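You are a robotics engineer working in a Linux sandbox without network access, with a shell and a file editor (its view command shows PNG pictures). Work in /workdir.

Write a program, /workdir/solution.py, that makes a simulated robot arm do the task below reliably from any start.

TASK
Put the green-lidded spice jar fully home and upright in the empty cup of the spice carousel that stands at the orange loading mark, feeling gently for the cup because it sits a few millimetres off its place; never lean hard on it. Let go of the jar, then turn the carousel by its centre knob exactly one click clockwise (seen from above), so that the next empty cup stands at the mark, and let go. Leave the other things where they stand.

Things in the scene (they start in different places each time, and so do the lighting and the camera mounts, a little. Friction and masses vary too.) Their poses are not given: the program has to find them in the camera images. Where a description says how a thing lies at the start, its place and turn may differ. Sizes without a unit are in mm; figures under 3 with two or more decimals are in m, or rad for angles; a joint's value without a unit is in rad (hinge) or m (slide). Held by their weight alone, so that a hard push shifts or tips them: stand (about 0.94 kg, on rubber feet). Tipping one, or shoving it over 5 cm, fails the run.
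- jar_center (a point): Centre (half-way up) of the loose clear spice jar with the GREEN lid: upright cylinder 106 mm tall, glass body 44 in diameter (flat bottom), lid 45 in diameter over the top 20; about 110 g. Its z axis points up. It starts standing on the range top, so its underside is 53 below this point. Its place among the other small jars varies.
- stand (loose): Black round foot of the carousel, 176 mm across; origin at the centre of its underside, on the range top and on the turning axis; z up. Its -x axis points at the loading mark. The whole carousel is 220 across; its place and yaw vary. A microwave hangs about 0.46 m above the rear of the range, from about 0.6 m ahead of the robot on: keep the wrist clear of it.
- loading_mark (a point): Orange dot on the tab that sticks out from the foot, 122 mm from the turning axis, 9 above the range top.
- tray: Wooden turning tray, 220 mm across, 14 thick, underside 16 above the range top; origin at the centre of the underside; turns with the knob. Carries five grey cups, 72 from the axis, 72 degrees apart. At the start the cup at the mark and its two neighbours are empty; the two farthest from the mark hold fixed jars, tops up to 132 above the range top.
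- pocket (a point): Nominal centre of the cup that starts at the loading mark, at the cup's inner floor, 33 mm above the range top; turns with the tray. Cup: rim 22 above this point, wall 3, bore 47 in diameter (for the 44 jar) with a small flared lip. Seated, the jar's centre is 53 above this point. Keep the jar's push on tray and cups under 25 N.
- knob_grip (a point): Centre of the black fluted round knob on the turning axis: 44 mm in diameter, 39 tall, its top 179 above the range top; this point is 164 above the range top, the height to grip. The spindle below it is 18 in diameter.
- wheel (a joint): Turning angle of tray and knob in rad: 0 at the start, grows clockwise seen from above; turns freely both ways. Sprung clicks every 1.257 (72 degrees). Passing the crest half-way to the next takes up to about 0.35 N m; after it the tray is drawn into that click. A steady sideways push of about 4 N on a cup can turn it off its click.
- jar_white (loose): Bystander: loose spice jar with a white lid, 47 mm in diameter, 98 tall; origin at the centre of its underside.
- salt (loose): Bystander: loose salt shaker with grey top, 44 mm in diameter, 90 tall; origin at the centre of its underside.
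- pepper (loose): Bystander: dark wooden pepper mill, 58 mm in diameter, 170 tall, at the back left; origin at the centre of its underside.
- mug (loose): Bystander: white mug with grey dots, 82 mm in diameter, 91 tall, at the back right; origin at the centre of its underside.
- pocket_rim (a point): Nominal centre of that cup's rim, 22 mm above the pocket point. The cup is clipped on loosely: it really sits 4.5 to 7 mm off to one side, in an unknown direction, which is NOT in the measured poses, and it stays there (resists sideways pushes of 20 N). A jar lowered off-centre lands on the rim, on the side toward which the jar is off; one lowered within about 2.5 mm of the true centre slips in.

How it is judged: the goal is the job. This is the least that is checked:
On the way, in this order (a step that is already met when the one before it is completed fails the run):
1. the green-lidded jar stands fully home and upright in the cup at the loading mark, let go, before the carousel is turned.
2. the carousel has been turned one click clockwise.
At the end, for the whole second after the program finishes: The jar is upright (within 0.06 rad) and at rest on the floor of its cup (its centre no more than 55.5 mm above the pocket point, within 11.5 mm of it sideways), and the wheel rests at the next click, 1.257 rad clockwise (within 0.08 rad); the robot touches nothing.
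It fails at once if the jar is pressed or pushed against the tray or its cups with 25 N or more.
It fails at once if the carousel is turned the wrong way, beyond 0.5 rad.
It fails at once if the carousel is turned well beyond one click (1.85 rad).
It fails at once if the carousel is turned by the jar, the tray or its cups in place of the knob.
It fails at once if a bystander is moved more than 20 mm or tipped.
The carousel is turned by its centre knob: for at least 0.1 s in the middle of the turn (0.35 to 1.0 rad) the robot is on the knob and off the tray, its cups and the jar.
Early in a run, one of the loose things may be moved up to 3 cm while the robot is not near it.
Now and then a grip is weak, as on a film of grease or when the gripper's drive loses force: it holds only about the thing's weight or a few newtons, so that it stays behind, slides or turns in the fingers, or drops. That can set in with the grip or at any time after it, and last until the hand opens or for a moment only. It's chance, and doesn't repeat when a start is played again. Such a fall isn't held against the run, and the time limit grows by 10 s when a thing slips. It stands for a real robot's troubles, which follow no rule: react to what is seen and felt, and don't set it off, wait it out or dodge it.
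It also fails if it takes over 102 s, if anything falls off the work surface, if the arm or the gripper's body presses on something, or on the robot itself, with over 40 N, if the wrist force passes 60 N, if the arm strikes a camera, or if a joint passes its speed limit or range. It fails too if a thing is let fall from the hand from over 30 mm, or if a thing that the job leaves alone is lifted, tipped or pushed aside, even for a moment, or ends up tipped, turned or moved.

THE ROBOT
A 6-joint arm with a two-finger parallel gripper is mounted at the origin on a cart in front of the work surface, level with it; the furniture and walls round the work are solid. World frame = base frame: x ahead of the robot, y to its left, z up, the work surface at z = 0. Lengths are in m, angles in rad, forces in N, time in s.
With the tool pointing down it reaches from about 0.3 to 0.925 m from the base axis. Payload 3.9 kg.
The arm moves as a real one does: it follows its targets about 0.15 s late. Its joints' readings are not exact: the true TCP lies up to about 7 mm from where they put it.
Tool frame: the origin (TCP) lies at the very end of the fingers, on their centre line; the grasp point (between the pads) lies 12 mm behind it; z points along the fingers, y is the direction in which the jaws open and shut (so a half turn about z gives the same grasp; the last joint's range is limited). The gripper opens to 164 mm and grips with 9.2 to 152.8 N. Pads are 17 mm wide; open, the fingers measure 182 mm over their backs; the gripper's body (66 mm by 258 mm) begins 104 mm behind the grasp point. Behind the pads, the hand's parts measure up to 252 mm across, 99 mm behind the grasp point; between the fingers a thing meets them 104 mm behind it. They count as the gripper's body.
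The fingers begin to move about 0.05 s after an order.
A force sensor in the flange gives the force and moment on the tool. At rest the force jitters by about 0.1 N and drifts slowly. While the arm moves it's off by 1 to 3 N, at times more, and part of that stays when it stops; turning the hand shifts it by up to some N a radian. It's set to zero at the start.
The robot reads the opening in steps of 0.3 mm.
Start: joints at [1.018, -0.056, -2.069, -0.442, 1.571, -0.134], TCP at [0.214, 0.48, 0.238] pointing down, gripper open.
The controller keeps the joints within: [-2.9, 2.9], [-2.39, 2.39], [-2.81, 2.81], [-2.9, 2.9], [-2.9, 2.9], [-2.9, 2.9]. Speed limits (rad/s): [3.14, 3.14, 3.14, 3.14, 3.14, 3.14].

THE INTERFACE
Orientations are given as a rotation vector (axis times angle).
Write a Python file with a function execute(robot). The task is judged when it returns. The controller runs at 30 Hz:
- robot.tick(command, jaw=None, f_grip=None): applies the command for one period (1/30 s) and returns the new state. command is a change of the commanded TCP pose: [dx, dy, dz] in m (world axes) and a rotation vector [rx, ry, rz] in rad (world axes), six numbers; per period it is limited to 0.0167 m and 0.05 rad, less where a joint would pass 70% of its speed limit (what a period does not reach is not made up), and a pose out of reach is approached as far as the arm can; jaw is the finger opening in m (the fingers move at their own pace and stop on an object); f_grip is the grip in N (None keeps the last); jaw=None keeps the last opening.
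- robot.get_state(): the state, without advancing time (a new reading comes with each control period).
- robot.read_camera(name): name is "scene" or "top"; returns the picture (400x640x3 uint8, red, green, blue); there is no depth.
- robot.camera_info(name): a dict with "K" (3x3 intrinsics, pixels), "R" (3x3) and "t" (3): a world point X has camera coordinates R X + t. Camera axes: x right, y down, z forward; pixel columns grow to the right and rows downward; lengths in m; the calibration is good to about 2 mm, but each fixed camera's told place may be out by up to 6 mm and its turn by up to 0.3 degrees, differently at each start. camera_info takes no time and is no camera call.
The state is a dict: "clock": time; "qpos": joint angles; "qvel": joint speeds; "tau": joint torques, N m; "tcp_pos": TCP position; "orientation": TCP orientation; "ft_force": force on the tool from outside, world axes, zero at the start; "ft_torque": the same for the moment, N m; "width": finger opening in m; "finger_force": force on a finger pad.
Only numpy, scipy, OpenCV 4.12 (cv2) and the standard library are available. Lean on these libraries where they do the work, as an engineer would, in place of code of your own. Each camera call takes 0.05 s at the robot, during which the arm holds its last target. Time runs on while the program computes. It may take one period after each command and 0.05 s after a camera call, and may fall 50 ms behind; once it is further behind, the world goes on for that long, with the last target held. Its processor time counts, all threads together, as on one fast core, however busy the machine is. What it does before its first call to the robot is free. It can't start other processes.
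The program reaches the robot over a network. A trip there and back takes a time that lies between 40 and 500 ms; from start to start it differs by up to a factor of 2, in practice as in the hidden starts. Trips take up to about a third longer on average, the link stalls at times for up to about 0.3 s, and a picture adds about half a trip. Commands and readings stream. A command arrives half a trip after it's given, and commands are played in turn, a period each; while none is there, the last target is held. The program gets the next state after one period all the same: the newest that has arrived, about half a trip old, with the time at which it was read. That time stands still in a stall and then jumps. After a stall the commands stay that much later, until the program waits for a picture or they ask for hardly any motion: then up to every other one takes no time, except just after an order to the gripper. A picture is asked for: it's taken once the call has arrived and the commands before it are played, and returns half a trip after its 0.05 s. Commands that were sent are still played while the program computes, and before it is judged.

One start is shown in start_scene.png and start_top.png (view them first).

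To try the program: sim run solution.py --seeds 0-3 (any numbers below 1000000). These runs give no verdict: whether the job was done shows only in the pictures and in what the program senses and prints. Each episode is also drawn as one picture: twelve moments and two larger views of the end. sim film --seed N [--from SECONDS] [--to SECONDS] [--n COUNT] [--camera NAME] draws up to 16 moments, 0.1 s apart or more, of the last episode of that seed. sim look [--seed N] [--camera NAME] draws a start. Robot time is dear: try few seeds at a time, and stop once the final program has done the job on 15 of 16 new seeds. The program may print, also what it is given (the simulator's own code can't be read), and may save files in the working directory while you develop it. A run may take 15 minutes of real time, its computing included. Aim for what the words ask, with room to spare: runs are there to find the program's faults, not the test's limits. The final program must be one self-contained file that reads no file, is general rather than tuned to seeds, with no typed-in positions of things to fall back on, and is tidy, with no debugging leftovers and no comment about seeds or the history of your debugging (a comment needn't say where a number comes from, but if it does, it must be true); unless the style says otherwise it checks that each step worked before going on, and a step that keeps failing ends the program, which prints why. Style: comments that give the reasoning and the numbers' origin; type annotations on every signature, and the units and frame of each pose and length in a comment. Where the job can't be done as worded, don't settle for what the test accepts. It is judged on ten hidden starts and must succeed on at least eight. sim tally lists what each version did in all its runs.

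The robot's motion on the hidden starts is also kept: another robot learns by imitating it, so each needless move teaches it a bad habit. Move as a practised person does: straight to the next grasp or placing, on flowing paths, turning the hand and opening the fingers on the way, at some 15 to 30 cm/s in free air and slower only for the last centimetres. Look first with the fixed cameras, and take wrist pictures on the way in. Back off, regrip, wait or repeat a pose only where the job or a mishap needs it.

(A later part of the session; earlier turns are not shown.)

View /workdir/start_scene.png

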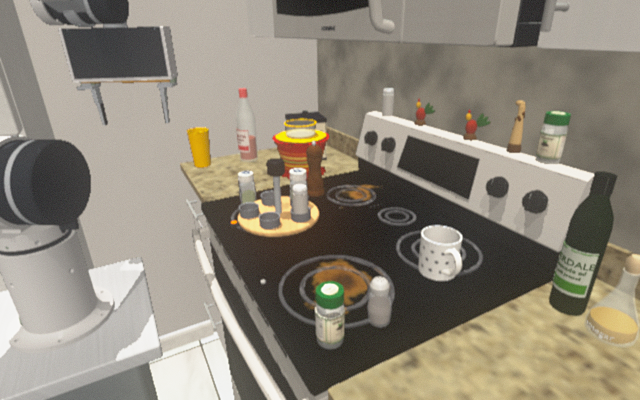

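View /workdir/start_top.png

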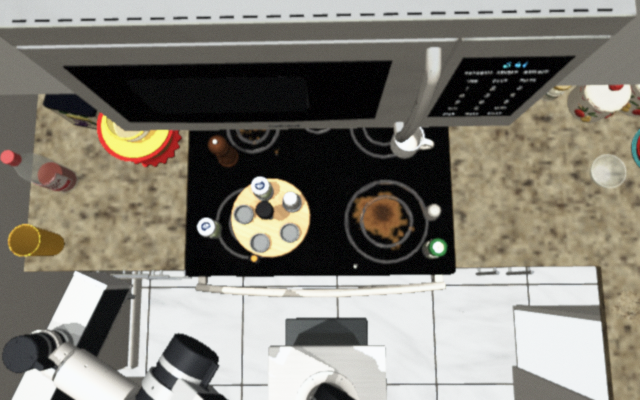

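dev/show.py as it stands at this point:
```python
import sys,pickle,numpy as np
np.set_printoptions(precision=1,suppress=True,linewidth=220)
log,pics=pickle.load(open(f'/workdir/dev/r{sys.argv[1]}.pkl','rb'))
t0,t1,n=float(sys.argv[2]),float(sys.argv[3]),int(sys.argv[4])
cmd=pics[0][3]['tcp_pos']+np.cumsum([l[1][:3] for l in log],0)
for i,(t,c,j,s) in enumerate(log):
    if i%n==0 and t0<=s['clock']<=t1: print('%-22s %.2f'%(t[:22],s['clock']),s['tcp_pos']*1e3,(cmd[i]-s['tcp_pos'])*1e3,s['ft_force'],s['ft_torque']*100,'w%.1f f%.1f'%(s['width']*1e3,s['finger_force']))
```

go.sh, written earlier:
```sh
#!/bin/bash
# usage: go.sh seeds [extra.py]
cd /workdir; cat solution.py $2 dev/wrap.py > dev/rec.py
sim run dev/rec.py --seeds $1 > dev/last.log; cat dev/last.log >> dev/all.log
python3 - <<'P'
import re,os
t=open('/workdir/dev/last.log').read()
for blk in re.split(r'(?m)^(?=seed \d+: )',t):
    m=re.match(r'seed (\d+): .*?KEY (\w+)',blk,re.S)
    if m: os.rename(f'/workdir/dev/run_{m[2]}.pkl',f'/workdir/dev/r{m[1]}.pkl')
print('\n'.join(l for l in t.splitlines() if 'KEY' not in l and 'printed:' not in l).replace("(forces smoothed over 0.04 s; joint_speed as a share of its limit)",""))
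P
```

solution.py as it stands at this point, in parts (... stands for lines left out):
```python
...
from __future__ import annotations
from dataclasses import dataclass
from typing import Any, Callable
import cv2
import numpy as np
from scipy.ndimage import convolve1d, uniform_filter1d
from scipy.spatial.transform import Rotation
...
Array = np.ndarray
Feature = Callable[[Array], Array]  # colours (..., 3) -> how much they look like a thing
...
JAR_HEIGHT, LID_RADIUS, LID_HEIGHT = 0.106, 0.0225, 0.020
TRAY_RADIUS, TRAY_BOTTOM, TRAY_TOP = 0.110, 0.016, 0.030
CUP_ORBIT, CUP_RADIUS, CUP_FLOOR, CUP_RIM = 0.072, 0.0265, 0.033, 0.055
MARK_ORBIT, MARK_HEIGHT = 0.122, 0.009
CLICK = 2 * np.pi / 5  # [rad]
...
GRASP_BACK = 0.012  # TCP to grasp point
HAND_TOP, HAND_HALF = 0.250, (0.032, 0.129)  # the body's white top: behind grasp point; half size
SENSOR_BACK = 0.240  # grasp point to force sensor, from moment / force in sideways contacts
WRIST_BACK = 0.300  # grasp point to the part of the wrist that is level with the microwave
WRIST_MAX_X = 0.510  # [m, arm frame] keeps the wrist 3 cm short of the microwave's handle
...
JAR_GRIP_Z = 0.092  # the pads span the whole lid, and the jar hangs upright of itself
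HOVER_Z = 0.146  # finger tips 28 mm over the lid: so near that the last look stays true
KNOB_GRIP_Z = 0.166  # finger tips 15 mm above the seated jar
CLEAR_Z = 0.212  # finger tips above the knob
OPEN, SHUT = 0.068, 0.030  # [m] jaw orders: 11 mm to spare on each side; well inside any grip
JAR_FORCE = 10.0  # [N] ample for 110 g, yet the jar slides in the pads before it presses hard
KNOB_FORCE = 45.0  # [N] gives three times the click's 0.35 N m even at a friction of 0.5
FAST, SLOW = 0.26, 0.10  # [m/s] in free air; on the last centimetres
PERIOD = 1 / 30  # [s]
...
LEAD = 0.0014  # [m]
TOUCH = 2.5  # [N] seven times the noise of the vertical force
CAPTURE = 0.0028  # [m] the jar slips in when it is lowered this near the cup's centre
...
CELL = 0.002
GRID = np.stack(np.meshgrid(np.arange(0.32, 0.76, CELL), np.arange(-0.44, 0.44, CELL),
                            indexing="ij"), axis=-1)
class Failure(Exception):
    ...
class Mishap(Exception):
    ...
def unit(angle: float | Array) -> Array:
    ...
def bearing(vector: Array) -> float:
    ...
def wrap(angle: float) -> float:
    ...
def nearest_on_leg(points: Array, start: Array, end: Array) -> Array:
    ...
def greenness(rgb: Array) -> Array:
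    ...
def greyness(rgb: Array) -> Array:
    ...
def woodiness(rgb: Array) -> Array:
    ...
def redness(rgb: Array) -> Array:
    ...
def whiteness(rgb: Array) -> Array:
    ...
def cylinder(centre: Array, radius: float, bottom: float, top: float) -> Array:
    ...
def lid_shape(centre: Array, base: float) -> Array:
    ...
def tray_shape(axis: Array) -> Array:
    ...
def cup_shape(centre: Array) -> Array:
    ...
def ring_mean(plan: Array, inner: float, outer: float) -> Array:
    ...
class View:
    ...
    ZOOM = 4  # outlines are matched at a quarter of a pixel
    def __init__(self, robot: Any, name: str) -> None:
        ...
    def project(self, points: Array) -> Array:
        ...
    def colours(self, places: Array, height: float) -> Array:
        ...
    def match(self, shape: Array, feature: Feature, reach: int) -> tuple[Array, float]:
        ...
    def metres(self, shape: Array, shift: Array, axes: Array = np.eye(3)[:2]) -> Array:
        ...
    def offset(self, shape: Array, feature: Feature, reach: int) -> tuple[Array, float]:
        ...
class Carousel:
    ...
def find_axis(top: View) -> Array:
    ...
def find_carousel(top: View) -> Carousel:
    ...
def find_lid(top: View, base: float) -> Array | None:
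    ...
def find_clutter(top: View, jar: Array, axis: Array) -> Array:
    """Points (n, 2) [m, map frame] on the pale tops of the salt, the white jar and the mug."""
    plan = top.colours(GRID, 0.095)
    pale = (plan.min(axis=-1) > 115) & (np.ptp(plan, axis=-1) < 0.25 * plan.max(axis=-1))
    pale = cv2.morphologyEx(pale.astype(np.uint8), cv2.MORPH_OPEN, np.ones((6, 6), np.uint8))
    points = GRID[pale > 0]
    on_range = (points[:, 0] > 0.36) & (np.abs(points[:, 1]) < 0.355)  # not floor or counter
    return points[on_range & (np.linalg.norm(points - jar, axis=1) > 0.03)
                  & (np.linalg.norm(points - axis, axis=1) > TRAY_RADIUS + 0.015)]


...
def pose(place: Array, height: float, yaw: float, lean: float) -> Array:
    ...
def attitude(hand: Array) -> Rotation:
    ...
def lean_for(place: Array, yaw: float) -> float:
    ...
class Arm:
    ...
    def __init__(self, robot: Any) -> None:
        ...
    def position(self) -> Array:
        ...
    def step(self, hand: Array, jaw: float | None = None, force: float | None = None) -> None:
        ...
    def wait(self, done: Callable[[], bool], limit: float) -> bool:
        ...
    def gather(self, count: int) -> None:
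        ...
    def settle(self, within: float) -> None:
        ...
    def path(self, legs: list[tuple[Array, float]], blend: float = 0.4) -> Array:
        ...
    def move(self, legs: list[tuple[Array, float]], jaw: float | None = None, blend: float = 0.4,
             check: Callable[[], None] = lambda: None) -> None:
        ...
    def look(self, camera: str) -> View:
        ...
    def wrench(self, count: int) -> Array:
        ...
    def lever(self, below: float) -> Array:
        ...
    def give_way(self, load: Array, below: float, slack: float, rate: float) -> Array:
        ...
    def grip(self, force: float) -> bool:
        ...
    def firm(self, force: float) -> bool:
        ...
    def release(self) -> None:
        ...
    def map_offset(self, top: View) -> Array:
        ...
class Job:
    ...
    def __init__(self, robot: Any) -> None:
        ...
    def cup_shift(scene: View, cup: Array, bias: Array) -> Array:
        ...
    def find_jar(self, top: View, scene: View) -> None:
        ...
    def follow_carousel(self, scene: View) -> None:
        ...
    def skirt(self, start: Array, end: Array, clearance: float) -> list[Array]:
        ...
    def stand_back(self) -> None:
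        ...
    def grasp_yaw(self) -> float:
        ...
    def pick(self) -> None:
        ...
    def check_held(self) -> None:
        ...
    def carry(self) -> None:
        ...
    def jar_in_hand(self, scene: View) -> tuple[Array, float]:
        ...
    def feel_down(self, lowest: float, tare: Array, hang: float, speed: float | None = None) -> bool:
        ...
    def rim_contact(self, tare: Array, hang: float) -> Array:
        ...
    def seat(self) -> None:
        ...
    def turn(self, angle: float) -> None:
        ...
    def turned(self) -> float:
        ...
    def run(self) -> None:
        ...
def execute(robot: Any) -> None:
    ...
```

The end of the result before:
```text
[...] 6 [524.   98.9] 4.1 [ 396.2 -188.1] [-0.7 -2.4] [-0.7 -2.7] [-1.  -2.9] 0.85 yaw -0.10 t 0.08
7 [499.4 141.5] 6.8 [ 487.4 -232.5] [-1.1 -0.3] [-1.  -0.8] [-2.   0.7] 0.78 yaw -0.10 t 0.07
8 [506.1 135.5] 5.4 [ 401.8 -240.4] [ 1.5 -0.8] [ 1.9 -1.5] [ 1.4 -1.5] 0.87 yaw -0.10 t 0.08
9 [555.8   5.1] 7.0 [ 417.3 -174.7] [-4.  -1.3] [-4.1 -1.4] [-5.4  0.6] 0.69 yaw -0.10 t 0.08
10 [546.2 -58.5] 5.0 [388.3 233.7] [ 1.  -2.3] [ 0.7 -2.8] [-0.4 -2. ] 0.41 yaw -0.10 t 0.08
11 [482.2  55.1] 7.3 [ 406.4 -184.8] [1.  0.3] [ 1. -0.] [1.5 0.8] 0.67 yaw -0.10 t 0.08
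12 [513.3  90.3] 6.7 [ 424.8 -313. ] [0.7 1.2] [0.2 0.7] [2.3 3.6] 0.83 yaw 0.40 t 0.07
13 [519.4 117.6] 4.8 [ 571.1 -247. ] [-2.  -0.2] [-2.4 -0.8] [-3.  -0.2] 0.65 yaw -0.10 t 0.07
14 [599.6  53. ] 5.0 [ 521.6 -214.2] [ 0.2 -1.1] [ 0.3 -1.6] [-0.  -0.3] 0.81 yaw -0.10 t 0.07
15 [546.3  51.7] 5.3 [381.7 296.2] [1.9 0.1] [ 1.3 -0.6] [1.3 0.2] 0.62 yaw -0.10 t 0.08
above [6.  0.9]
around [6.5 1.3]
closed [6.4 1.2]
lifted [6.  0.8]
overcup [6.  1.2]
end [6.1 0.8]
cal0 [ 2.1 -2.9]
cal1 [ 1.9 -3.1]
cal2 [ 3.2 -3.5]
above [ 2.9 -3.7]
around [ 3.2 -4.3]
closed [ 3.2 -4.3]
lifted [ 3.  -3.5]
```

```bash
cd /workdir; sed -i 's/np.abs(points\[:, 1\]) < 0.355/np.abs(points[:, 1]) < 0.33/' solution.py; dev/go.sh 0-1
```

```text
seed 0: ran (17.57 s, 0.08 s of it while the program computed)
  peaks : {'wrist_N': 27.86, 'joint_speed': 0.41}
    The jar has been moved by 5 mm.
    in hand -3.9 -0.3 score 0.27 offset [6.12405089 1.3548754 ]
    floor True 0.9596585787929324 [ 0.82984888 -1.03059198]
    Done: the jar is seated and the carousel is turned by 1.27 rad.
seed 1: ran (25.06 s, 0.13 s of it while the program computed)
  peaks : {'wrist_N': 20.4, 'joint_speed': 0.39}
    The jar has been moved by 19 mm.
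    Looking again: the jar slipped out of the fingers.
    in hand -1.3 -0.7 score 0.46 offset [-1.575156    6.65734979]
    floor True 0.6927941842570229 [ 0.06603055 -0.068334  ]
    Done: the jar is seated and the carousel is turned by 1.24 rad.
seed 0 drawn, picture: /workdir/pics/film_21_0.png
seed 1 drawn, picture: /workdir/pics/film_21_1.png
2 run
```

View /workdir/pics/film_21_0.png

```bash
cd /workdir; python3 dev/show.py 0 2 18 3; python3 dev/show.py 1 3.5 8 2
```

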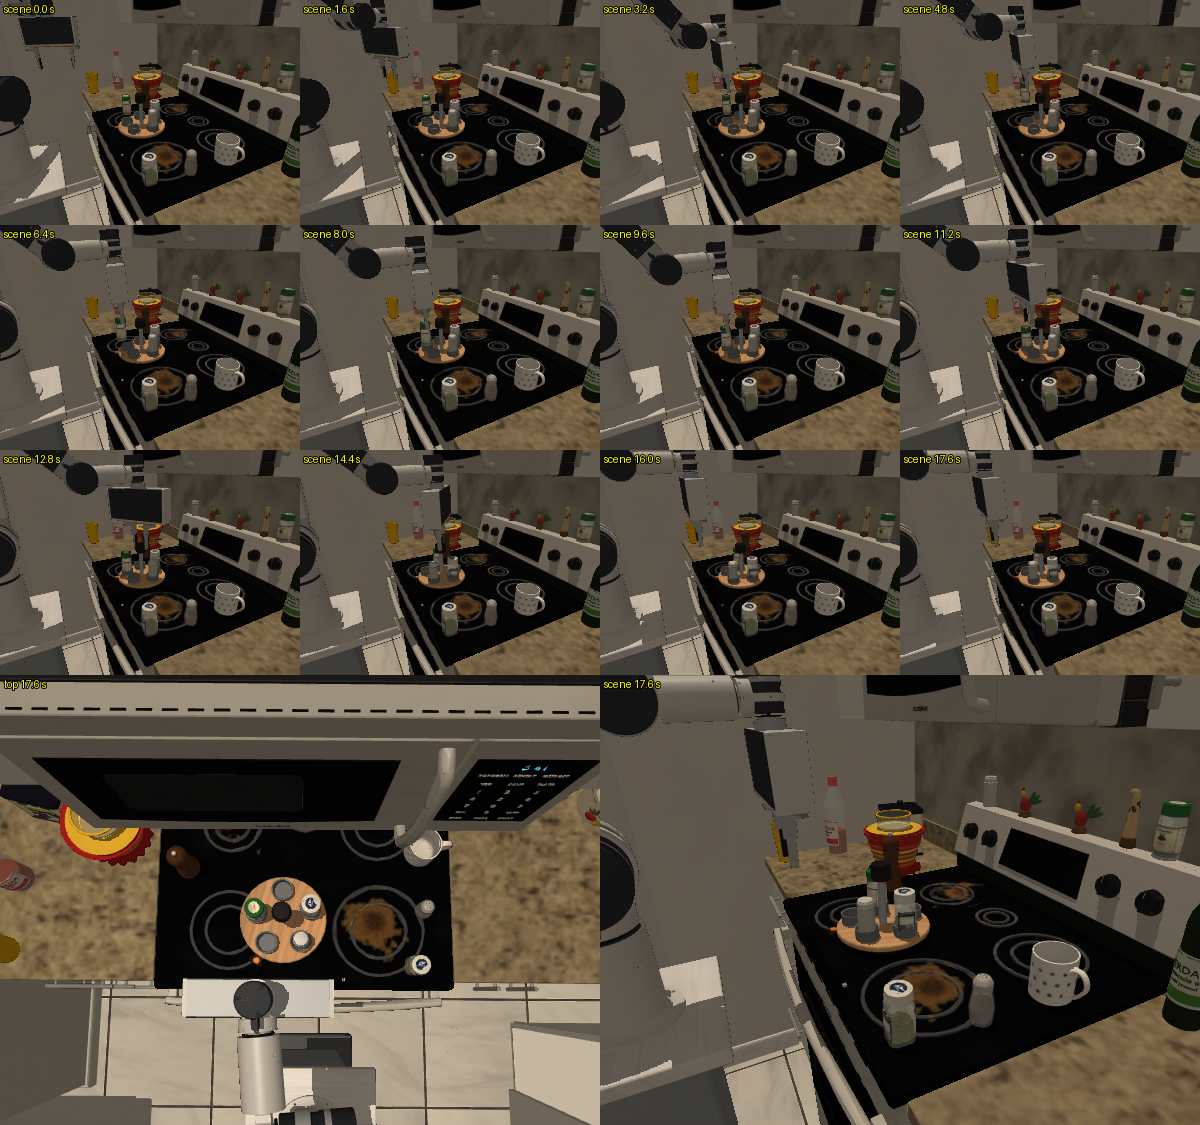

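```text
pick.move              2.08 [456.2 320.6 155.9] [ 54.  -35.3 -18.4] [ 4.8 -4.3  0. ] [-13.8 -10.2  -6.1] w67.9 f0.0
pick.move              2.18 [477.1 306.9 148.8] [ 41.7 -27.3 -14.3] [ 4.2 -4.5 -0.2] [-16.7 -13.6  -6.2] w67.9 f0.0
pick.move              2.29 [498.  293.  141.6] [ 22.1 -14.2  -7.5] [ 7.4 -5.3  0.1] [-26.7 -24.4  -9.4] w67.9 f0.0
pick.move              2.80 [520.  279.1 134.3] [ 0.2 -0.4 -0.3] [ 6.1 -6.3 -0.2] [-20.3 -11.6  -8.8] w67.9 f0.0
pick.move              2.90 [520.1 279.1 134.3] [-0.1 -0.8 -3.1] [ 6.2 -6.5 -0. ] [-20.  -11.1  -8.4] w67.9 f0.0
pick.move              3.00 [520.2 279.  134.2] [ -0.9  -2.  -11.6] [ 5.7 -6.8  0. ] [-21.   -8.8  -8.3] w67.9 f0.0
pick.move              3.08 [521.  279.1 133.7] [ -1.8  -2.5 -21.1] [ 7.  -5.6  1.2] [-17.5 -18.2  -8.1] w67.9 f0.0
pick.move              3.19 [520.7 278.2 127.5] [ -1.5  -1.6 -24.9] [ 6.  -7.1  1.5] [-20.7 -12.3  -8.9] w67.9 f0.0
pick.move              3.30 [519.9 277.2 117.2] [ -0.7  -0.6 -24.6] [ 5.7 -6.7 -0.1] [-21.   -8.2  -7.4] w67.9 f0.0
pick.move              3.40 [519.6 276.9 107.2] [ -0.4  -0.3 -23.7] [ 5.  -6.6  1. ] [-18.8  -9.5  -8.2] w67.9 f0.0
pick.move              3.50 [519.5 276.9  97.2] [ -0.3  -0.2 -17.1] [ 6.2 -5.5 -0.1] [-17.5 -11.1  -7. ] w67.9 f0.0
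pick.move              3.60 [519.4 276.8  87.9] [-0.2 -0.1 -7.8] [ 5.3 -6.4 -1.7] [-21.6 -10.9  -9.5] w67.9 f0.0
pick.grip.wait         3.70 [519.1 276.7  82.2] [ 0.1 -0.  -2.1] [ 5.7 -6.3 -0.7] [-19.8 -10.1  -8.3] w67.9 f0.0
pick.grip.wait         3.80 [519.3 276.7  80.6] [-0.1 -0.1 -0.6] [ 6.  -6.5 -0.1] [-18.9 -10.8  -9. ] w65.6 f0.0
pick.grip.wait         3.90 [519.5 276.8  80.5] [-0.3 -0.1 -0.4] [ 5.9 -6.9 -0. ] [-20.1 -10.9  -9.4] w52.9 f0.0
carry.move             3.99 [519.5 276.7  80.4] [-0.3 -0.  -0.4] [ 5.9 -6.1  0.6] [-15.3 -13.9  -8.6] w44.6 f10.0
carry.move             4.10 [519.5 276.7  80.4] [-0.3 -0.1  1.4] [ 5.6 -6.5  0.9] [-17.8 -12.1  -8.4] w44.6 f10.0
carry.move             4.20 [519.5 276.7  80.4] [-0.3 -0.1 12.3] [ 5.6 -6.3  1.3] [-19.2 -11.7  -7.3] w44.6 f10.0
carry.move             4.30 [518.8 276.4  80.6] [ 0.4  0.2 34.2] [ 6.6 -6.1 -2.6] [-16.8 -17.9  -8.1] w44.6 f10.0
carry.move             4.40 [517.5 275.9  86.9] [ 1.2 -0.3 52.6] [ 4.7 -6.1 -4.9] [-22.2  -7.6  -8.3] w44.6 f10.0
carry.move             4.49 [517.9 276.  102.3] [-3.4 -8.6 54.1] [ 6.3 -5.6 -4. ] [-20.4 -12.9  -8.9] w44.6 f10.0
carry.move             4.59 [518.2 275.7 125. ] [-13.1 -26.7  36.7] [ 6.9 -5.3 -2.4] [ -7.5 -16.9  -7.8] w44.6 f10.0
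carry.move             4.70 [515.9 270.2 146.8] [-22.5 -44.   15.2] [ 4.7 -5.9 -0.7] [-6.3 -0.4 -7.7] w44.6 f10.0
carry.move             4.80 [509.9 256.6 158.4] [-28.3 -53.6   3.6] [ 6.6 -4.8 -0.2] [  1.8 -23.6  -6.9] w44.6 f10.0
carry.move             4.90 [499.4 236.1 161.6] [-29.6 -56.3   0.5] [ 7.2 -6.6 -0.3] [-12.7 -16.7  -8.2] w44.6 f10.0
carry.move             4.99 [488.3 215.3 161.8] [-30.4 -58.6   0.2] [ 7.6 -6.3 -1.3] [-16.7  -9.9  -8.1] w44.6 f10.0
carry.move             5.09 [476.6 192.1 162. ] [-29.9 -57.5   0. ] [ 5.4 -6.5 -3.2] [-19.2 -11.6  -8.6] w44.6 f10.0
carry.move             5.20 [463.9 167.1 162.2] [-24.8 -47.3  -0.1] [ 6.2 -8.4 -3.2] [-20.4  -9.5  -9.8] w44.6 f10.0
carry.move             5.30 [452.9 144.8 162.5] [-16.2 -29.8  -0.5] [ 7.  -8.5 -2.4] [-32.5  -7.6 -10.4] w44.6 f10.0
carry.move             5.40 [443.8 127.5 162.4] [ -7.3 -12.7  -0.4] [ 4.3 -8.9 -3.2] [-49.2   1.4 -11. ] w44.6 f10.0
seat.settle.wait       5.50 [439.  118.7 162.3] [-2.5 -3.9 -0.3] [ 4.8 -9.3 -2. ] [-40.5  -3.2 -10.8] w44.6 f10.0
seat.move              5.98 [436.6 115.  162.1] [-0.1 -0.2 -0.1] [ 6.1 -7.5 -1.6] [-22.1 -12.6  -9.6] w44.6 f10.0
seat.move              6.09 [436.6 115.  162.1] [ 0.8 -0.7 -0.8] [ 6.5 -7.5 -1.8] [-22.2 -12.1  -9.7] w44.6 f10.0
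seat.move              6.19 [436.6 114.9 162.2] [ 6.  -3.8 -4.6] [ 6.3 -7.4 -2.2] [-21.3 -12.3  -9.6] w44.6 f10.0
seat.move              6.28 [436.8 114.6 161.9] [13.  -7.9 -9.6] [ 5.1 -6.9 -1.4] [-17.3  -0.6  -9.8] w44.6 f10.0
seat.move              6.39 [440.  112.3 158.6] [ 15.6  -9.1 -11.6] [ 5.  -7.8 -1.1] [-19.6   0.3 -10.3] w44.6 f10.0
seat.move              6.49 [446.1 108.6 154.1] [ 10.8  -6.2 -12. ] [ 4.7 -7.6 -1.8] [-21.5  -9.6  -9.8] w44.6 f10.0
seat.move              6.59 [452.4 104.9 149.1] [  4.6  -2.6 -10.5] [ 6.2 -8.2 -1.7] [-26.9 -21.4  -9.6] w44.6 f10.0
seat.move              6.69 [456.5 103.1 144.9] [ 0.5 -0.7 -6.9] [ 7.7 -7.4 -0.8] [-24.1 -23.7  -8.5] w44.6 f10.0
seat.settle.wait       6.79 [457.4 102.6 141. ] [-0.4 -0.2 -2.9] [ 5.4 -8.  -2. ] [-23.   -9.4  -9.1] w44.6 f10.0
seat.feel_down         6.88 [457.3 102.5 139.1] [-0.3 -0.2 -1. ] [ 5.8 -7.2 -1.5] [-21.  -11.1  -9.2] w44.6 f10.0
seat.feel_down         6.99 [457.3 102.5 138.5] [-0.3 -0.2 -1.3] [ 5.9 -7.2 -1. ] [-20.6  -9.1  -8.6] w44.6 f10.0
seat.feel_down         7.08 [457.3 102.5 138.4] [-0.3 -0.2 -1.3] [ 5.5 -7.4 -0.9] [-21.2  -8.6  -9.2] w44.6 f10.0
seat.feel_down         7.19 [457.2 102.5 137.8] [-0.2 -0.2 -1.2] [ 5.9 -7.1 -0.8] [-20.6 -10.8  -9.4] w44.6 f10.0
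seat.feel_down         7.28 [457.1 102.5 137.4] [-0.1 -0.1 -1.2] [ 6.2 -7.1 -1.2] [-20.9 -11.2  -9.5] w44.6 f10.0
seat.feel_down         7.39 [457.1 102.5 137. ] [-0.1 -0.2 -1.2] [ 6.  -7.5 -0.9] [-22.3 -11.8 -10. ] w44.6 f10.0
seat.feel_down         7.49 [457.1 102.5 136.5] [-0.1 -0.1 -1.1] [ 6.3 -7.6 -1.2] [-22.1 -12.4 -10.3] w44.6 f10.0
seat.feel_down         7.58 [457.1 102.5 136.2] [-0.1 -0.2 -1.2] [ 6.8 -7.5 -1.3] [-21.9 -12.3 -10.3] w44.6 f10.0
seat.feel_down         7.69 [457.1 102.5 135.7] [-0.1 -0.2 -1.2] [ 6.9 -7.  -1.3] [-21.1 -14.5  -9.4] w44.6 f10.0
seat.feel_down         7.79 [457.1 102.5 135.2] [-0.1 -0.2 -1.2] [ 6.8 -7.  -1.7] [-20.7 -13.1  -9.8] w44.6 f10.0
seat.feel_down         7.88 [457.1 102.5 134.9] [-0.1 -0.1 -1.3] [ 6.8 -7.  -1.4] [-21.2 -15.  -10.4] w44.6 f10.0
seat.feel_down         7.99 [457.1 102.5 134.4] [-0.1 -0.1 -1.2] [ 6.5 -7.9 -1.2] [-25.3 -16.7 -10.2] w44.6 f10.0
seat.feel_down         8.08 [457.1 102.5 134. ] [-0.1 -0.2 -1.3] [ 7.1 -7.4 -0.9] [-26.9 -19.9 -10.4] w44.6 f10.0
seat.feel_down         8.19 [457.1 102.5 133.5] [-0.2 -0.1 -1.2] [ 7.  -7.5 -0.4] [-31.8 -23.4 -10.3] w44.6 f10.0
seat.feel_down         8.29 [457.2 102.4 133.1] [-0.2 -0.1 -1.2] [ 6.7 -7.9 -0.4] [-35.6 -24.8 -10. ] w44.6 f10.0
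seat.feel_down         8.38 [457.2 102.4 132.8] [-0.2 -0.1 -1.2] [ 6.3 -8.2  0.2] [-42.5 -27.8 -10.4] w44.6 f10.0
seat.feel_down         8.49 [457.1 102.4 132.2] [-0.  -0.1 -1.2] [ 6.8 -8.5 -0.7] [-45.5 -29.2 -10.4] w44.6 f10.0
seat.feel_down         8.57 [457.1 102.4 131.9] [-0.  -0.2 -2.1] [ 6.7 -8.6 -0.8] [-47.6 -30.3  -9.9] w44.6 f10.0
seat.feel_down         8.69 [457.1 102.4 131.4] [-0.  -0.2 -4.6] [ 6.4 -8.5 -0.6] [-47.6 -30.4 -10.6] w44.6 f10.0
seat.feel_down         8.79 [457.2 102.4 130.4] [-0.1 -0.3 -6.7] [ 7.1 -8.5 -0.3] [-48.1 -30.8 -10.6] w44.6 f10.0
seat.feel_down         8.88 [457.2 102.3 128.5] [-0.  -0.3 -7.8] [ 6.4 -8.5 -1.3] [-48.6 -30.3  -9.5] w44.6 f10.0
seat.feel_down         8.99 [457.2 102.2 125.1] [ 0.  -0.2 -7.4] [ 6.2 -9.3  0.1] [-53.9 -32.7 -10.6] w44.6 f10.0
seat.feel_down         9.09 [457.2 102.2 122.1] [ 0.  -0.3 -6.1] [ 5.6 -9.2 -0.4] [-56.1 -32.3 -10.7] w44.6 f10.0
seat.feel_down         9.19 [457.3 102.1 119.2] [ 0.  -0.3 -3.1] [ 6.7 -9.7 -0.4] [-57.2 -35.2 -10.1] w44.6 f10.0
seat.feel_down         9.29 [457.2 102.  116.9] [ 0.1 -0.3 -0.9] [ 7.1 -8.9 -1. ] [-56.5 -37.3 -10.8] w44.6 f10.0
seat.feel_down         9.39 [457.3 101.9 116.3] [ 0.1 -0.3 -1.3] [ 6.6 -8.3 -0.5] [-53.2 -37.4 -10.4] w44.6 f10.0
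seat.feel_down         9.45 [457.4 101.9 116.2] [ 0.1 -0.4 -1.4] [ 6.8 -8.5 -0.6] [-50.9 -35.2 -10.8] w44.6 f10.0
seat.feel_down         9.59 [457.6 101.8 115.6] [ 0.  -0.3 -1.1] [ 6.9 -8.5 -0.6] [-45.9 -35.1 -11.5] w44.6 f10.0
seat.feel_down         9.68 [457.6 101.7 115.2] [ 0.1 -0.3 -1.3] [ 6.7 -8.7 -0.6] [-40.6 -36.4 -10.7] w44.6 f10.0
seat.feel_down         9.79 [457.7 101.6 114.9] [ 0.  -0.3 -1.2] [ 6.4 -8.3 -0.6] [-34.9 -36.8 -10.7] w44.6 f10.0
seat.feel_down         9.89 [457.7 101.5 114.4] [ 0.  -0.2 -1.2] [ 6.3 -8.7 -0.3] [-28.5 -38.4 -10.4] w44.6 f10.0
seat.feel_down         9.98 [457.8 101.5 114. ] [-0.  -0.2 -1.3] [ 6.6 -8.6  0.6] [-32.7 -39.9 -10.6] w44.6 f10.0
seat.release.wait      10.08 [458.1 101.5 113.9] [-0.3 -0.2 -1.2] [ 6.7 -8.5  2.5] [-44.8 -39.6  -9.5] w44.6 f10.0
seat.release.wait      10.18 [458.5 101.4 113.7] [-0.7 -0.1 -1. ] [ 7.1 -9.   5.1] [-54.8 -44.5 -11. ] w44.6 f10.0
seat.release.wait      10.29 [457.7 101.4 112.7] [ 0.1 -0.1 -0.1] [ 6.1 -8.6  0.3] [-24.6 -10.6  -9.7] w53.7 f0.0
turn.move              10.38 [457.6 101.4 112.5] [ 0.2 -0.1  0.7] [ 6.4 -8.2  1. ] [-23.3 -13.8  -9.9] w64.3 f0.0
turn.move              10.49 [457.6 101.4 112.5] [ 0.2 -0.1  7.7] [ 6.  -8.3  0.6] [-22.5 -12.7 -10.7] w67.6 f0.0
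turn.move              10.59 [457.5 101.4 112.6] [ 0.4 -0.5 25.2] [ 7.2 -7.8  0.8] [-22.1 -22.1  -9.5] w67.9 f0.0
turn.move              10.68 [456.5 101.3 115.2] [ 1.9 -3.4 37.9] [ 6.8 -8.  -1.5] [-23.8  -9.5 -10.6] w67.9 f0.0
turn.move              10.79 [456.7 101.1 128.1] [ 2.7 -9.4 29.7] [ 4.1 -9.1 -1. ] [-19.3  -9.7 -11.3] w67.9 f0.0
turn.move              10.89 [457.8  99.4 143.7] [  2.9 -15.4  14.4] [ 6.8 -7.5  1.2] [-14.5 -11.3 -11.2] w67.9 f0.0
turn.move              10.97 [458.7  95.8 152.3] [  3.2 -19.5   5.7] [ 6.2 -7.1  1.4] [-15.  -13.1 -10.8] w67.9 f0.0
turn.move              11.09 [459.7  88.2 156.4] [  3.5 -19.5   1.6] [ 5.9 -7.1  0.1] [-16.7 -10.4  -8.1] w67.9 f0.0
turn.move              11.19 [460.7  80.7 157. ] [  3.8 -19.8   1. ] [ 4.4 -4.1 -0.8] [-15.2 -11.   -6.9] w67.9 f0.0
turn.move              11.28 [461.7  73.7 157.1] [  4.  -20.5   0.9] [ 4.8 -4.4 -0.2] [-13.2 -12.2  -6.9] w67.9 f0.0
turn.move              11.39 [463.1  65.4 157.4] [  3.9 -19.7   0.6] [ 5.2 -3.8 -0.4] [-11.1 -12.7  -6. ] w67.9 f0.0
turn.move              11.47 [464.1  59.6 157.7] [  5.7 -18.5   0.1] [ 4.2 -3.4 -1.9] [-9.3 -9.9 -4.5] w67.9 f0.0
turn.move              11.58 [465.7  50.8 157.8] [10.  -8.2 -0.5] [ 3.8 -2.1 -0.6] [-9.6 -8.7 -3.2] w67.9 f0.0
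turn.move              11.69 [468.   44.3 157.8] [15.5  3.6 -1.1] [ 2.9 -3.9  1. ] [-17.2  -4.2  -2.2] w67.9 f0.0
turn.move              11.79 [472.4  42.8 157.4] [19.2 11.  -1.5] [ 2.8 -3.2 -0.4] [-19.8  -4.2  -0.9] w67.9 f0.0
turn.move              11.89 [478.8  45.4 156.6] [20.8 14.3 -1.4] [ 3.6 -3.5 -0.9] [-11.4  -4.5  -2.7] w67.9 f0.0
turn.move              11.99 [486.9  50.5 156.2] [20.2 14.6 -1.7] [ 3.1 -2.  -0.5] [-8.3 -7.2 -2.3] w67.9 f0.0
turn.move              12.09 [495.1  56.4 155.6] [16.5 12.  -1.4] [ 3.8 -1.5 -0.1] [-5.2 -7.1 -2.4] w67.9 f0.0
turn.move              12.18 [501.7  61.2 155. ] [11.1  8.  -1. ] [ 3.3 -1.8 -1.3] [-3.5 -9.2 -1.2] w67.9 f0.0
turn.settle.wait       12.29 [508.8  66.5 154.4] [ 4.   2.8 -0.4] [ 3.3 -0.7 -0.4] [  2.3 -14.4  -2.3] w67.9 f0.0
turn.grip              12.38 [511.5  68.5 154.2] [ 1.3  0.7 -0.1] [ 2.8 -1.   0.2] [ -0.8 -10.1  -1. ] w67.9 f0.0
turn.grip.wait         12.49 [512.5  69.3 154.1] [ 0.3 -0.1 -0.1] [ 3.3 -1.3  0.1] [-4.5 -9.9 -2.7] w67.9 f0.0
turn.grip.wait         12.59 [512.8  69.4 154.2] [ 0.1 -0.2 -0.1] [ 3.  -1.4 -0.3] [-4.9 -8.1 -2.3] w59.8 f0.0
turn.grip.wait         12.69 [512.7  70.4 154.1] [ 0.1 -1.2 -0.1] [-14.3   8.1  11.5] [288.9 449.4  21. ] w46.0 f8.8
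turn                   12.79 [512.7  71.6 154.2] [-0.1 -2.3 -0.1] [-16.7   4.7  18.7] [181.1 550.3   2.5] w43.2 f45.1
turn                   12.88 [512.7  71.6 154.2] [-0.5 -2.2 -0.1] [-16.5   4.   18.8] [170.2 547.    2.8] w43.2 f45.1
turn                   12.97 [512.7  71.6 154.2] [-0.9 -2.1 -0.1] [-16.2   3.4  18.3] [165.9 540.    4.2] w43.2 f45.1
turn                   13.09 [512.5  71.6 154.2] [-1.1 -1.9 -0.2] [-13.2   3.6  11.8] [150.  462.5  10.4] w43.2 f45.0
turn                   13.19 [512.1  71.5 154.1] [-1.1 -1.8 -0. ] [-10.8   3.2  10. ] [130.2 378.4  17.2] w43.2 f45.0
turn                   13.28 [511.8  71.5 154.1] [-1.2 -1.6 -0. ] [-5.7  1.6  4.4] [103.5 224.   24.5] w43.2 f45.0
turn                   13.39 [511.7  71.3 154.1] [-1.4 -1.2 -0. ] [ 2.4  1.  -0.5] [74.6 44.3 32. ] w43.2 f45.0
turn                   13.48 [511.6  71.  154.1] [-1.3 -0.9 -0.1] [ 7.2  0.5 -5.6] [  46.1 -112.9   32.8] w43.2 f45.0
turn                   13.58 [511.5  70.7 154.2] [-1.  -0.5 -0.1] [13.  -2.7 -8.6] [   5.1 -216.7   26.2] w43.2 f45.0
turn                   13.69 [511.4  70.4 154.2] [-0.5 -0.2 -0.2] [14.2 -3.6 -8.9] [ -29.3 -235.1   13.7] w43.2 f45.0
turn                   13.79 [511.4  70.1 154.2] [-0.1  0.  -0.2] [13.3 -7.1 -8.2] [ -58.9 -236.1   -3.8] w43.2 f45.0
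turn                   13.88 [511.4  69.9 154.2] [ 0.3  0.2 -0.2] [13.5 -7.3 -8.3] [ -77.1 -235.7  -17.7] w43.2 f45.0
turn                   13.99 [511.5  69.6 154.1] [ 0.5  0.3 -0.1] [10.7 -7.7 -5.3] [ -96.4 -149.8  -29.2] w43.2 f45.0
turn                   14.09 [511.7  69.3 154.1] [ 0.6  0.2 -0. ] [ 2.3 -9.2  1.3] [-126.1   75.4  -32.5] w43.2 f45.0
turn                   14.18 [511.8  69.1 154. ] [ 0.3  0.2 -0. ] [ -3.  -10.4   6.7] [-144.6  245.8  -29.9] w43.2 f45.0
turn                   14.29 [511.8  68.9 154. ] [-0.1  0.2  0. ] [ -7.  -10.5  10. ] [-151.7  371.7  -22.5] w43.2 f45.0
turn                   14.38 [511.7  68.7 154. ] [-0.4  0.2  0. ] [ -8.2 -12.   12.3] [-149.8  404.3  -16.8] w43.2 f45.1
turn.gather.wait       14.49 [511.7  68.7 154. ] [-0.4  0.3  0. ] [ -8.9 -11.3  14.2] [-149.8  428.9  -12.6] w43.2 f45.1
turn.release           14.58 [511.6  68.6 154. ] [-0.3  0.3  0. ] [ -7.4 -11.3   9.7] [-147.9  384.2   -9.2] w43.2 f45.1
turn.release.wait      14.69 [511.6  68.7 154. ] [-0.3  0.3  0. ] [ -6.8 -11.6   8.6] [-148.9  366.1   -9.9] w43.2 f45.1
turn.release.wait      14.78 [511.7  69.  154.1] [-0.4 -0.1 -0.1] [  5.6 -10.3  -0.5] [-32.6 -17.3 -12.6] w48.2 f0.0
turn.move              14.89 [511.7  69.2 154.1] [-0.5 -0.2 -0. ] [  5.4 -10.5  -0.1] [-32.4 -14.9 -11.3] w62.6 f0.0
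turn.move              14.99 [511.7  69.3 154.2] [-3.5  2.   0.9] [  5.8 -10.4  -0.4] [-32.7 -14.3 -11.9] w67.3 f0.0
turn.move              15.08 [511.8  69.3 154.4] [-15.2  10.7   4.7] [  5.4 -10.1  -0.2] [-33.1 -18.3 -11. ] w67.9 f0.0
turn.move              15.19 [509.9  70.5 155.4] [-32.5  21.9  10.1] [  7.9 -11.3   0.2] [-45.9 -33.8 -11.7] w67.9 f0.0
turn.move              15.29 [501.1  76.7 158.1] [-46.5  22.9  13.6] [  7.6 -11.   -1.5] [-45.8 -34.8 -13.3] w67.9 f0.0
turn.move              15.39 [485.5  87.  163.5] [-55.8  13.8  13.8] [  7.7 -11.    0.1] [-26.3 -28.5 -13.2] w67.9 f0.0
turn.move              15.49 [465.   95.7 169.7] [-60.7   4.7  12.9] [ 6.  -9.1  0.8] [-18.8 -24.7 -12.9] w67.9 f0.0
turn.move              15.58 [443.4  99.3 175.2] [-64.6   0.7  12.9] [  6.6 -10.2  -0.3] [-21.3 -22.1 -12.1] w67.9 f0.0
turn.move              15.68 [418.6 100.3 180.9] [-64.9  -0.7  12.5] [ 8.  -8.6 -0.9] [-24.2 -21.3 -11. ] w67.9 f0.0
turn.move              15.79 [391.1 100.2 186.9] [-57.9  -0.9  10.9] [ 8.  -7.  -0.8] [-23.4 -17.3  -9.1] w67.9 f0.0
turn.move              15.88 [370.1  99.9 191.4] [-46.2  -0.8   8.3] [ 6.8 -6.9 -0.7] [-22.3 -13.5  -9.1] w67.9 f0.0
turn.move              15.97 [347.3  99.6 196.2] [-24.6  -0.5   3.9] [ 4.6 -5.3 -0.7] [-19.3   0.8  -6.8] w67.9 f0.0
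pick.move              3.56 [ 437.1 -142.9  151.2] [ 55.  -51.7 -10. ] [-6.5 -0.3 -1. ] [ 0.9 19.1 -2.1] w67.9 f0.0
pick.move              3.62 [ 449.7 -154.7  149.1] [ 55.  -51.6 -10. ] [-5.1 -0.4 -2.2] [ 2.2 20.2 -2.1] w67.9 f0.0
pick.move              3.69 [ 462.2 -166.5  147. ] [ 54.4 -51.1  -9.9] [-6.8 -0.6 -1.6] [ 2.  21.2 -3. ] w67.9 f0.0
pick.move              3.76 [ 474.8 -178.3  144.8] [ 51.5 -48.5  -9.4] [-5.1  1.1 -1.6] [ 4.1 23.1 -0.1] w67.9 f0.0
pick.move              3.83 [ 487.4 -190.   142.7] [ 44.7 -42.2  -8.2] [-5.4 -0.1 -1.3] [ 2.9 20.8 -2.8] w67.9 f0.0
pick.move              3.88 [ 498.4 -200.2  140.9] [ 35.9 -34.1  -6.8] [-6.  -0.3 -0.3] [ 0.3 16.7 -3.2] w67.9 f0.0
pick.move              3.94 [ 508.8 -209.9  139.1] [ 25.8 -24.7  -5.1] [-6.7 -0.9 -2.9] [-4.2 12.7 -4.4] w67.9 f0.0
pick.move              4.44 [ 534.5 -234.1  134.4] [ 0.1 -0.4 -0.3] [-7.   0.5 -0.4] [ 5.  22.6 -2.5] w67.9 f0.0
pick.move              4.51 [ 534.6 -234.2  134.3] [-0.  -0.7 -0.4] [-7.   0.5 -0.7] [ 5.6 23.3 -3.4] w67.9 f0.0
pick.move              4.58 [ 534.6 -234.3  134.3] [-0.7 -2.9 -1.5] [-6.5  0.6 -0.5] [ 4.7 23.9 -4.3] w67.9 f0.0
pick.move              4.64 [ 534.7 -234.3  134.3] [-2.1 -7.5 -3.8] [-6.9  0.6 -0.3] [ 6.7 23.6 -2.8] w67.9 f0.0
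pick.move              4.71 [ 534.6 -234.7  134.1] [ -3.7 -12.9  -6.5] [-6.4  0.7 -0.6] [12.  21.7 -2.6] w67.9 f0.0
pick.move              4.76 [ 534.4 -235.8  133.7] [ -5.  -17.5  -9. ] [-5.9  1.4  0.4] [15.5 19.5 -2.6] w67.9 f0.0
pick.move              4.83 [ 533.7 -238.8  132.5] [ -5.6 -18.6 -11.7] [-5.5  2.2  0.4] [14.6 18.2 -1.2] w67.9 f0.0
pick.move              4.91 [ 532.3 -244.8  129.9] [ -4.5 -14.  -14.8] [-6.4  0.6 -0.2] [ 8.2 21.  -3.3] w67.9 f0.0
pick.move              4.97 [ 531.  -250.2  127.3] [ -3.3  -8.8 -18.9] [-6.1 -0.4  1. ] [ 1.9 21.9 -4.5] w67.9 f0.0
pick.move              5.04 [ 529.8 -254.7  123.8] [ -2.1  -4.2 -22.1] [-6.7  0.3  1.4] [-5.6 23.  -2.7] w67.9 f0.0
pick.move              5.10 [ 529.  -257.2  119.6] [ -1.3  -1.7 -24.5] [-5.8  0.6  0.8] [-4.4 22.4 -2.8] w67.9 f0.0
pick.move              5.17 [ 528.4 -258.6  112.9] [ -0.7  -0.3 -24.4] [-6.5 -0.4  0.8] [ 1.2 23.7 -3.5] w67.9 f0.0
pick.move              5.24 [ 528.1 -258.9  106.3] [ -0.4  -0.  -23.3] [-6.2  1.4 -0.6] [ 3.8 23.  -3.3] w67.9 f0.0
pick.move              5.31 [ 528.  -259.    99.7] [ -0.3   0.1 -19.2] [-6.6  0.6  0.5] [ 4.3 20.8 -2.9] w67.9 f0.0
pick.move              5.38 [ 527.9 -259.    93.1] [ -0.2   0.1 -13.1] [-6.4 -0.1 -1. ] [ 4.3 20.8 -4.2] w67.9 f0.0
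pick.move              5.43 [ 527.8 -258.9   88. ] [-0.   0.  -7.9] [-6.1 -0.4 -1.4] [ 5.3 23.  -4.6] w67.9 f0.0
pick.grip.wait         5.50 [ 527.7 -258.8   83.9] [ 0.1 -0.1 -3.8] [-6.2 -0.3 -0.8] [ 5.7 23.  -3.7] w67.9 f0.0
pick.grip.wait         5.58 [ 527.6 -258.8   81.4] [ 0.1 -0.1 -1.4] [-5.7  0.2 -0.4] [ 4.9 21.7 -3.1] w67.9 f0.0
pick.grip.wait         5.64 [ 527.8 -258.9   80.7] [-0.  -0.  -0.6] [-6.3  0.4 -0.3] [ 4.8 22.4 -3.2] w67.0 f0.0
pick.grip.wait         5.69 [ 527.8 -258.9   80.5] [-0.1  0.  -0.5] [-6.7  0.2  0.2] [ 4.7 21.3 -3.5] w62.0 f0.0
pick.grip.wait         5.78 [ 527.9 -259.    80.5] [-0.2  0.  -0.4] [-6.9  0.6  0.5] [ 5.6 21.7 -3.9] w50.7 f0.0
pick.grip.wait         5.83 [ 527.9 -259.    80.5] [-0.2  0.  -0.4] [-6.4  0.6  0.9] [ 8.8 18.3 -4.5] w44.9 f10.0
carry.move             5.91 [ 527.9 -259.    80.5] [-0.2  0.  -0.3] [-6.7  0.3  0.8] [ 6.7 22.2 -4.5] w44.9 f10.0
carry.move             5.97 [ 527.9 -259.    80.5] [-0.2  0.   1.3] [-6.9  0.4  1.4] [ 6.8 22.5 -3.8] w44.9 f10.0
carry.move             6.03 [ 527.9 -259.    80.4] [-0.2  0.   7.2] [-6.8  0.1  0.7] [ 4.2 20.9 -4.1] w44.9 f6.3
carry.move             6.11 [ 527.9 -258.9   80.4] [-0.2  0.  18.7] [-6.6  0.3  0.9] [ 4.4 20.3 -4.6] w44.9 f4.2
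carry.move             6.17 [ 527.6 -258.7   80.5] [ 0.2 -0.2 34.3] [-6.3 -0.2 -0.6] [-0.6 15.8 -4.3] w44.9 f4.2
carry.move             6.22 [ 526.8 -258.2   81.3] [ 0.7 -0.4 50.4] [-6.8  1.  -1.9] [ 7.6 25.  -3.9] w44.9 f4.1
carry.move             6.31 [ 526.3 -257.9   89.3] [-0.1  1.5 57.1] [-6.   0.1 -3.9] [ 3.9 26.1 -2.9] w44.9 f4.1
carry.move             6.38 [ 526.5 -258.   100.8] [-4.   8.1 55.6] [-7.5  0.8 -2.9] [ 4.6 26.7 -3.9] w43.5 f0.0
release                6.44 [ 526.8 -258.2  115.5] [-7.2 13.3 43.8] [-4.7  0.6 -0.9] [ 1.1 17.9 -2.8] w33.2 f0.0
release.wait           6.50 [ 526.6 -257.9  129.1] [-6.9 12.9 30.2] [-5.  -1.8 -0.3] [-7.8 14.6 -4.9] w31.0 f0.0
release.wait           6.58 [ 524.7 -254.5  144.3] [-5.   9.6 15. ] [-6.5 -0.3  2.3] [-7.7 16.2 -4.1] w30.2 f0.0
release.wait           6.62 [ 523.  -251.   151.6] [-3.3  6.1  7.7] [-5.7  1.3  2.3] [18.  25.5 -2.3] w32.7 f0.0
release.wait           6.71 [ 521.4 -247.7  157.7] [-1.8  2.7  1.6] [-7.5 -0.2  2.1] [11.4 24.6 -2.4] w42.7 f0.0
release.wait           6.75 [ 520.8 -246.7  158.5] [-1.1  1.7  0.8] [-5.8  0.3  0.3] [10.  25.5 -3.6] w48.8 f0.0
stand_back.move        6.84 [ 519.9 -245.5  158.8] [-0.2  0.6  0.4] [-6.   0.6 -1. ] [ 6.9 24.5 -1.9] w62.0 f0.0
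stand_back.move        6.90 [ 519.7 -245.2  158.9] [-0.2  0.3  0.8] [-5.6  0.3 -0.7] [ 6.1 23.6 -2.6] w66.2 f0.0
stand_back.move        6.97 [ 519.6 -245.1  158.9] [-1.9  0.1  2.7] [-5.6  0.3 -0.3] [ 5.2 22.9 -2.2] w67.6 f0.0
stand_back.move        7.04 [ 519.6 -244.9  159. ] [-8.   0.   6.1] [-5.1  0.3 -0.5] [ 4.5 20.7 -2.5] w67.9 f0.0
stand_back.move        7.11 [ 519.5 -244.8  159.3] [-19.5  -0.1   9.8] [-5.2  0.5 -0.5] [ 3.5 20.2 -3.1] w67.9 f0.0
stand_back.move        7.17 [ 518.7 -244.4  160.3] [-34.4  -0.5  12.3] [-4.8  0.6 -1.5] [ 6.8 10.5 -3.8] w67.9 f0.0
stand_back.move        7.23 [ 516.1 -244.1  162.2] [-48.9  -0.8  13.1] [-3.6 -0.4 -1.7] [ 6.2  3.  -2.1] w67.9 f0.0
stand_back.move        7.31 [ 508.3 -243.9  165.9] [-58.3  -1.   12.1] [-4.3 -0.3  0.1] [ 5.3 -1.7 -2.9] w67.9 f0.0
stand_back.move        7.38 [ 496.9 -244.   169.6] [-64.1  -0.9  11.2] [-4.6 -0.3  0.3] [ 4.4  3.1 -3.1] w67.9 f0.0
stand_back.move        7.44 [ 482.4 -244.1  172.9] [-66.8  -0.7  10.5] [-5.3  1.   0.7] [ 3.9 12.9 -2.2] w67.9 f0.0
stand_back.move        7.51 [ 466.2 -244.3  176. ] [-67.8  -0.6  10.1] [-5.3 -1.4  0.9] [ 3.8 13.5 -2.9] w67.9 f0.0
stand_back.move        7.57 [ 451.5 -244.3  178.5] [-70.3  -0.5  10.4] [-6.2 -0.3 -0.5] [ 3.7 15.4 -2.4] w67.9 f0.0
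stand_back.move        7.64 [ 432.4 -244.4  181.6] [-68.3  -0.5  10. ] [-6.1 -0.5  0.5] [ 3.2 12.3 -2.3] w67.9 f0.0
stand_back.move        7.70 [ 417.4 -244.4  184. ] [-70.5  -0.4  10.2] [-5.4 -0.9  0.5] [ 3.7 13.6 -2.5] w67.9 f0.0
stand_back.move        7.77 [ 400.2 -244.5  186.7] [-69.2  -0.4  10. ] [-5.1 -1.2  1.4] [ 2.5 10.7 -2.1] w67.9 f0.0
stand_back.move        7.84 [ 380.9 -244.5  189.8] [-61.9  -0.3   8.8] [-6.1  1.8  0.7] [ 3.4 10.4 -1. ] w67.9 f0.0
stand_back.move        7.91 [ 363.7 -244.5  192.5] [-51.3  -0.3   7.2] [-6.1 -0.4  0.7] [ 3.1 11.4 -3.3] w67.9 f0.0
stand_back.move        7.97 [ 347.2 -244.6  195. ] [-36.9  -0.3   4.9] [-5.4  0.8  1.1] [ 3.  17.3 -1.5] w67.9 f0.0
```

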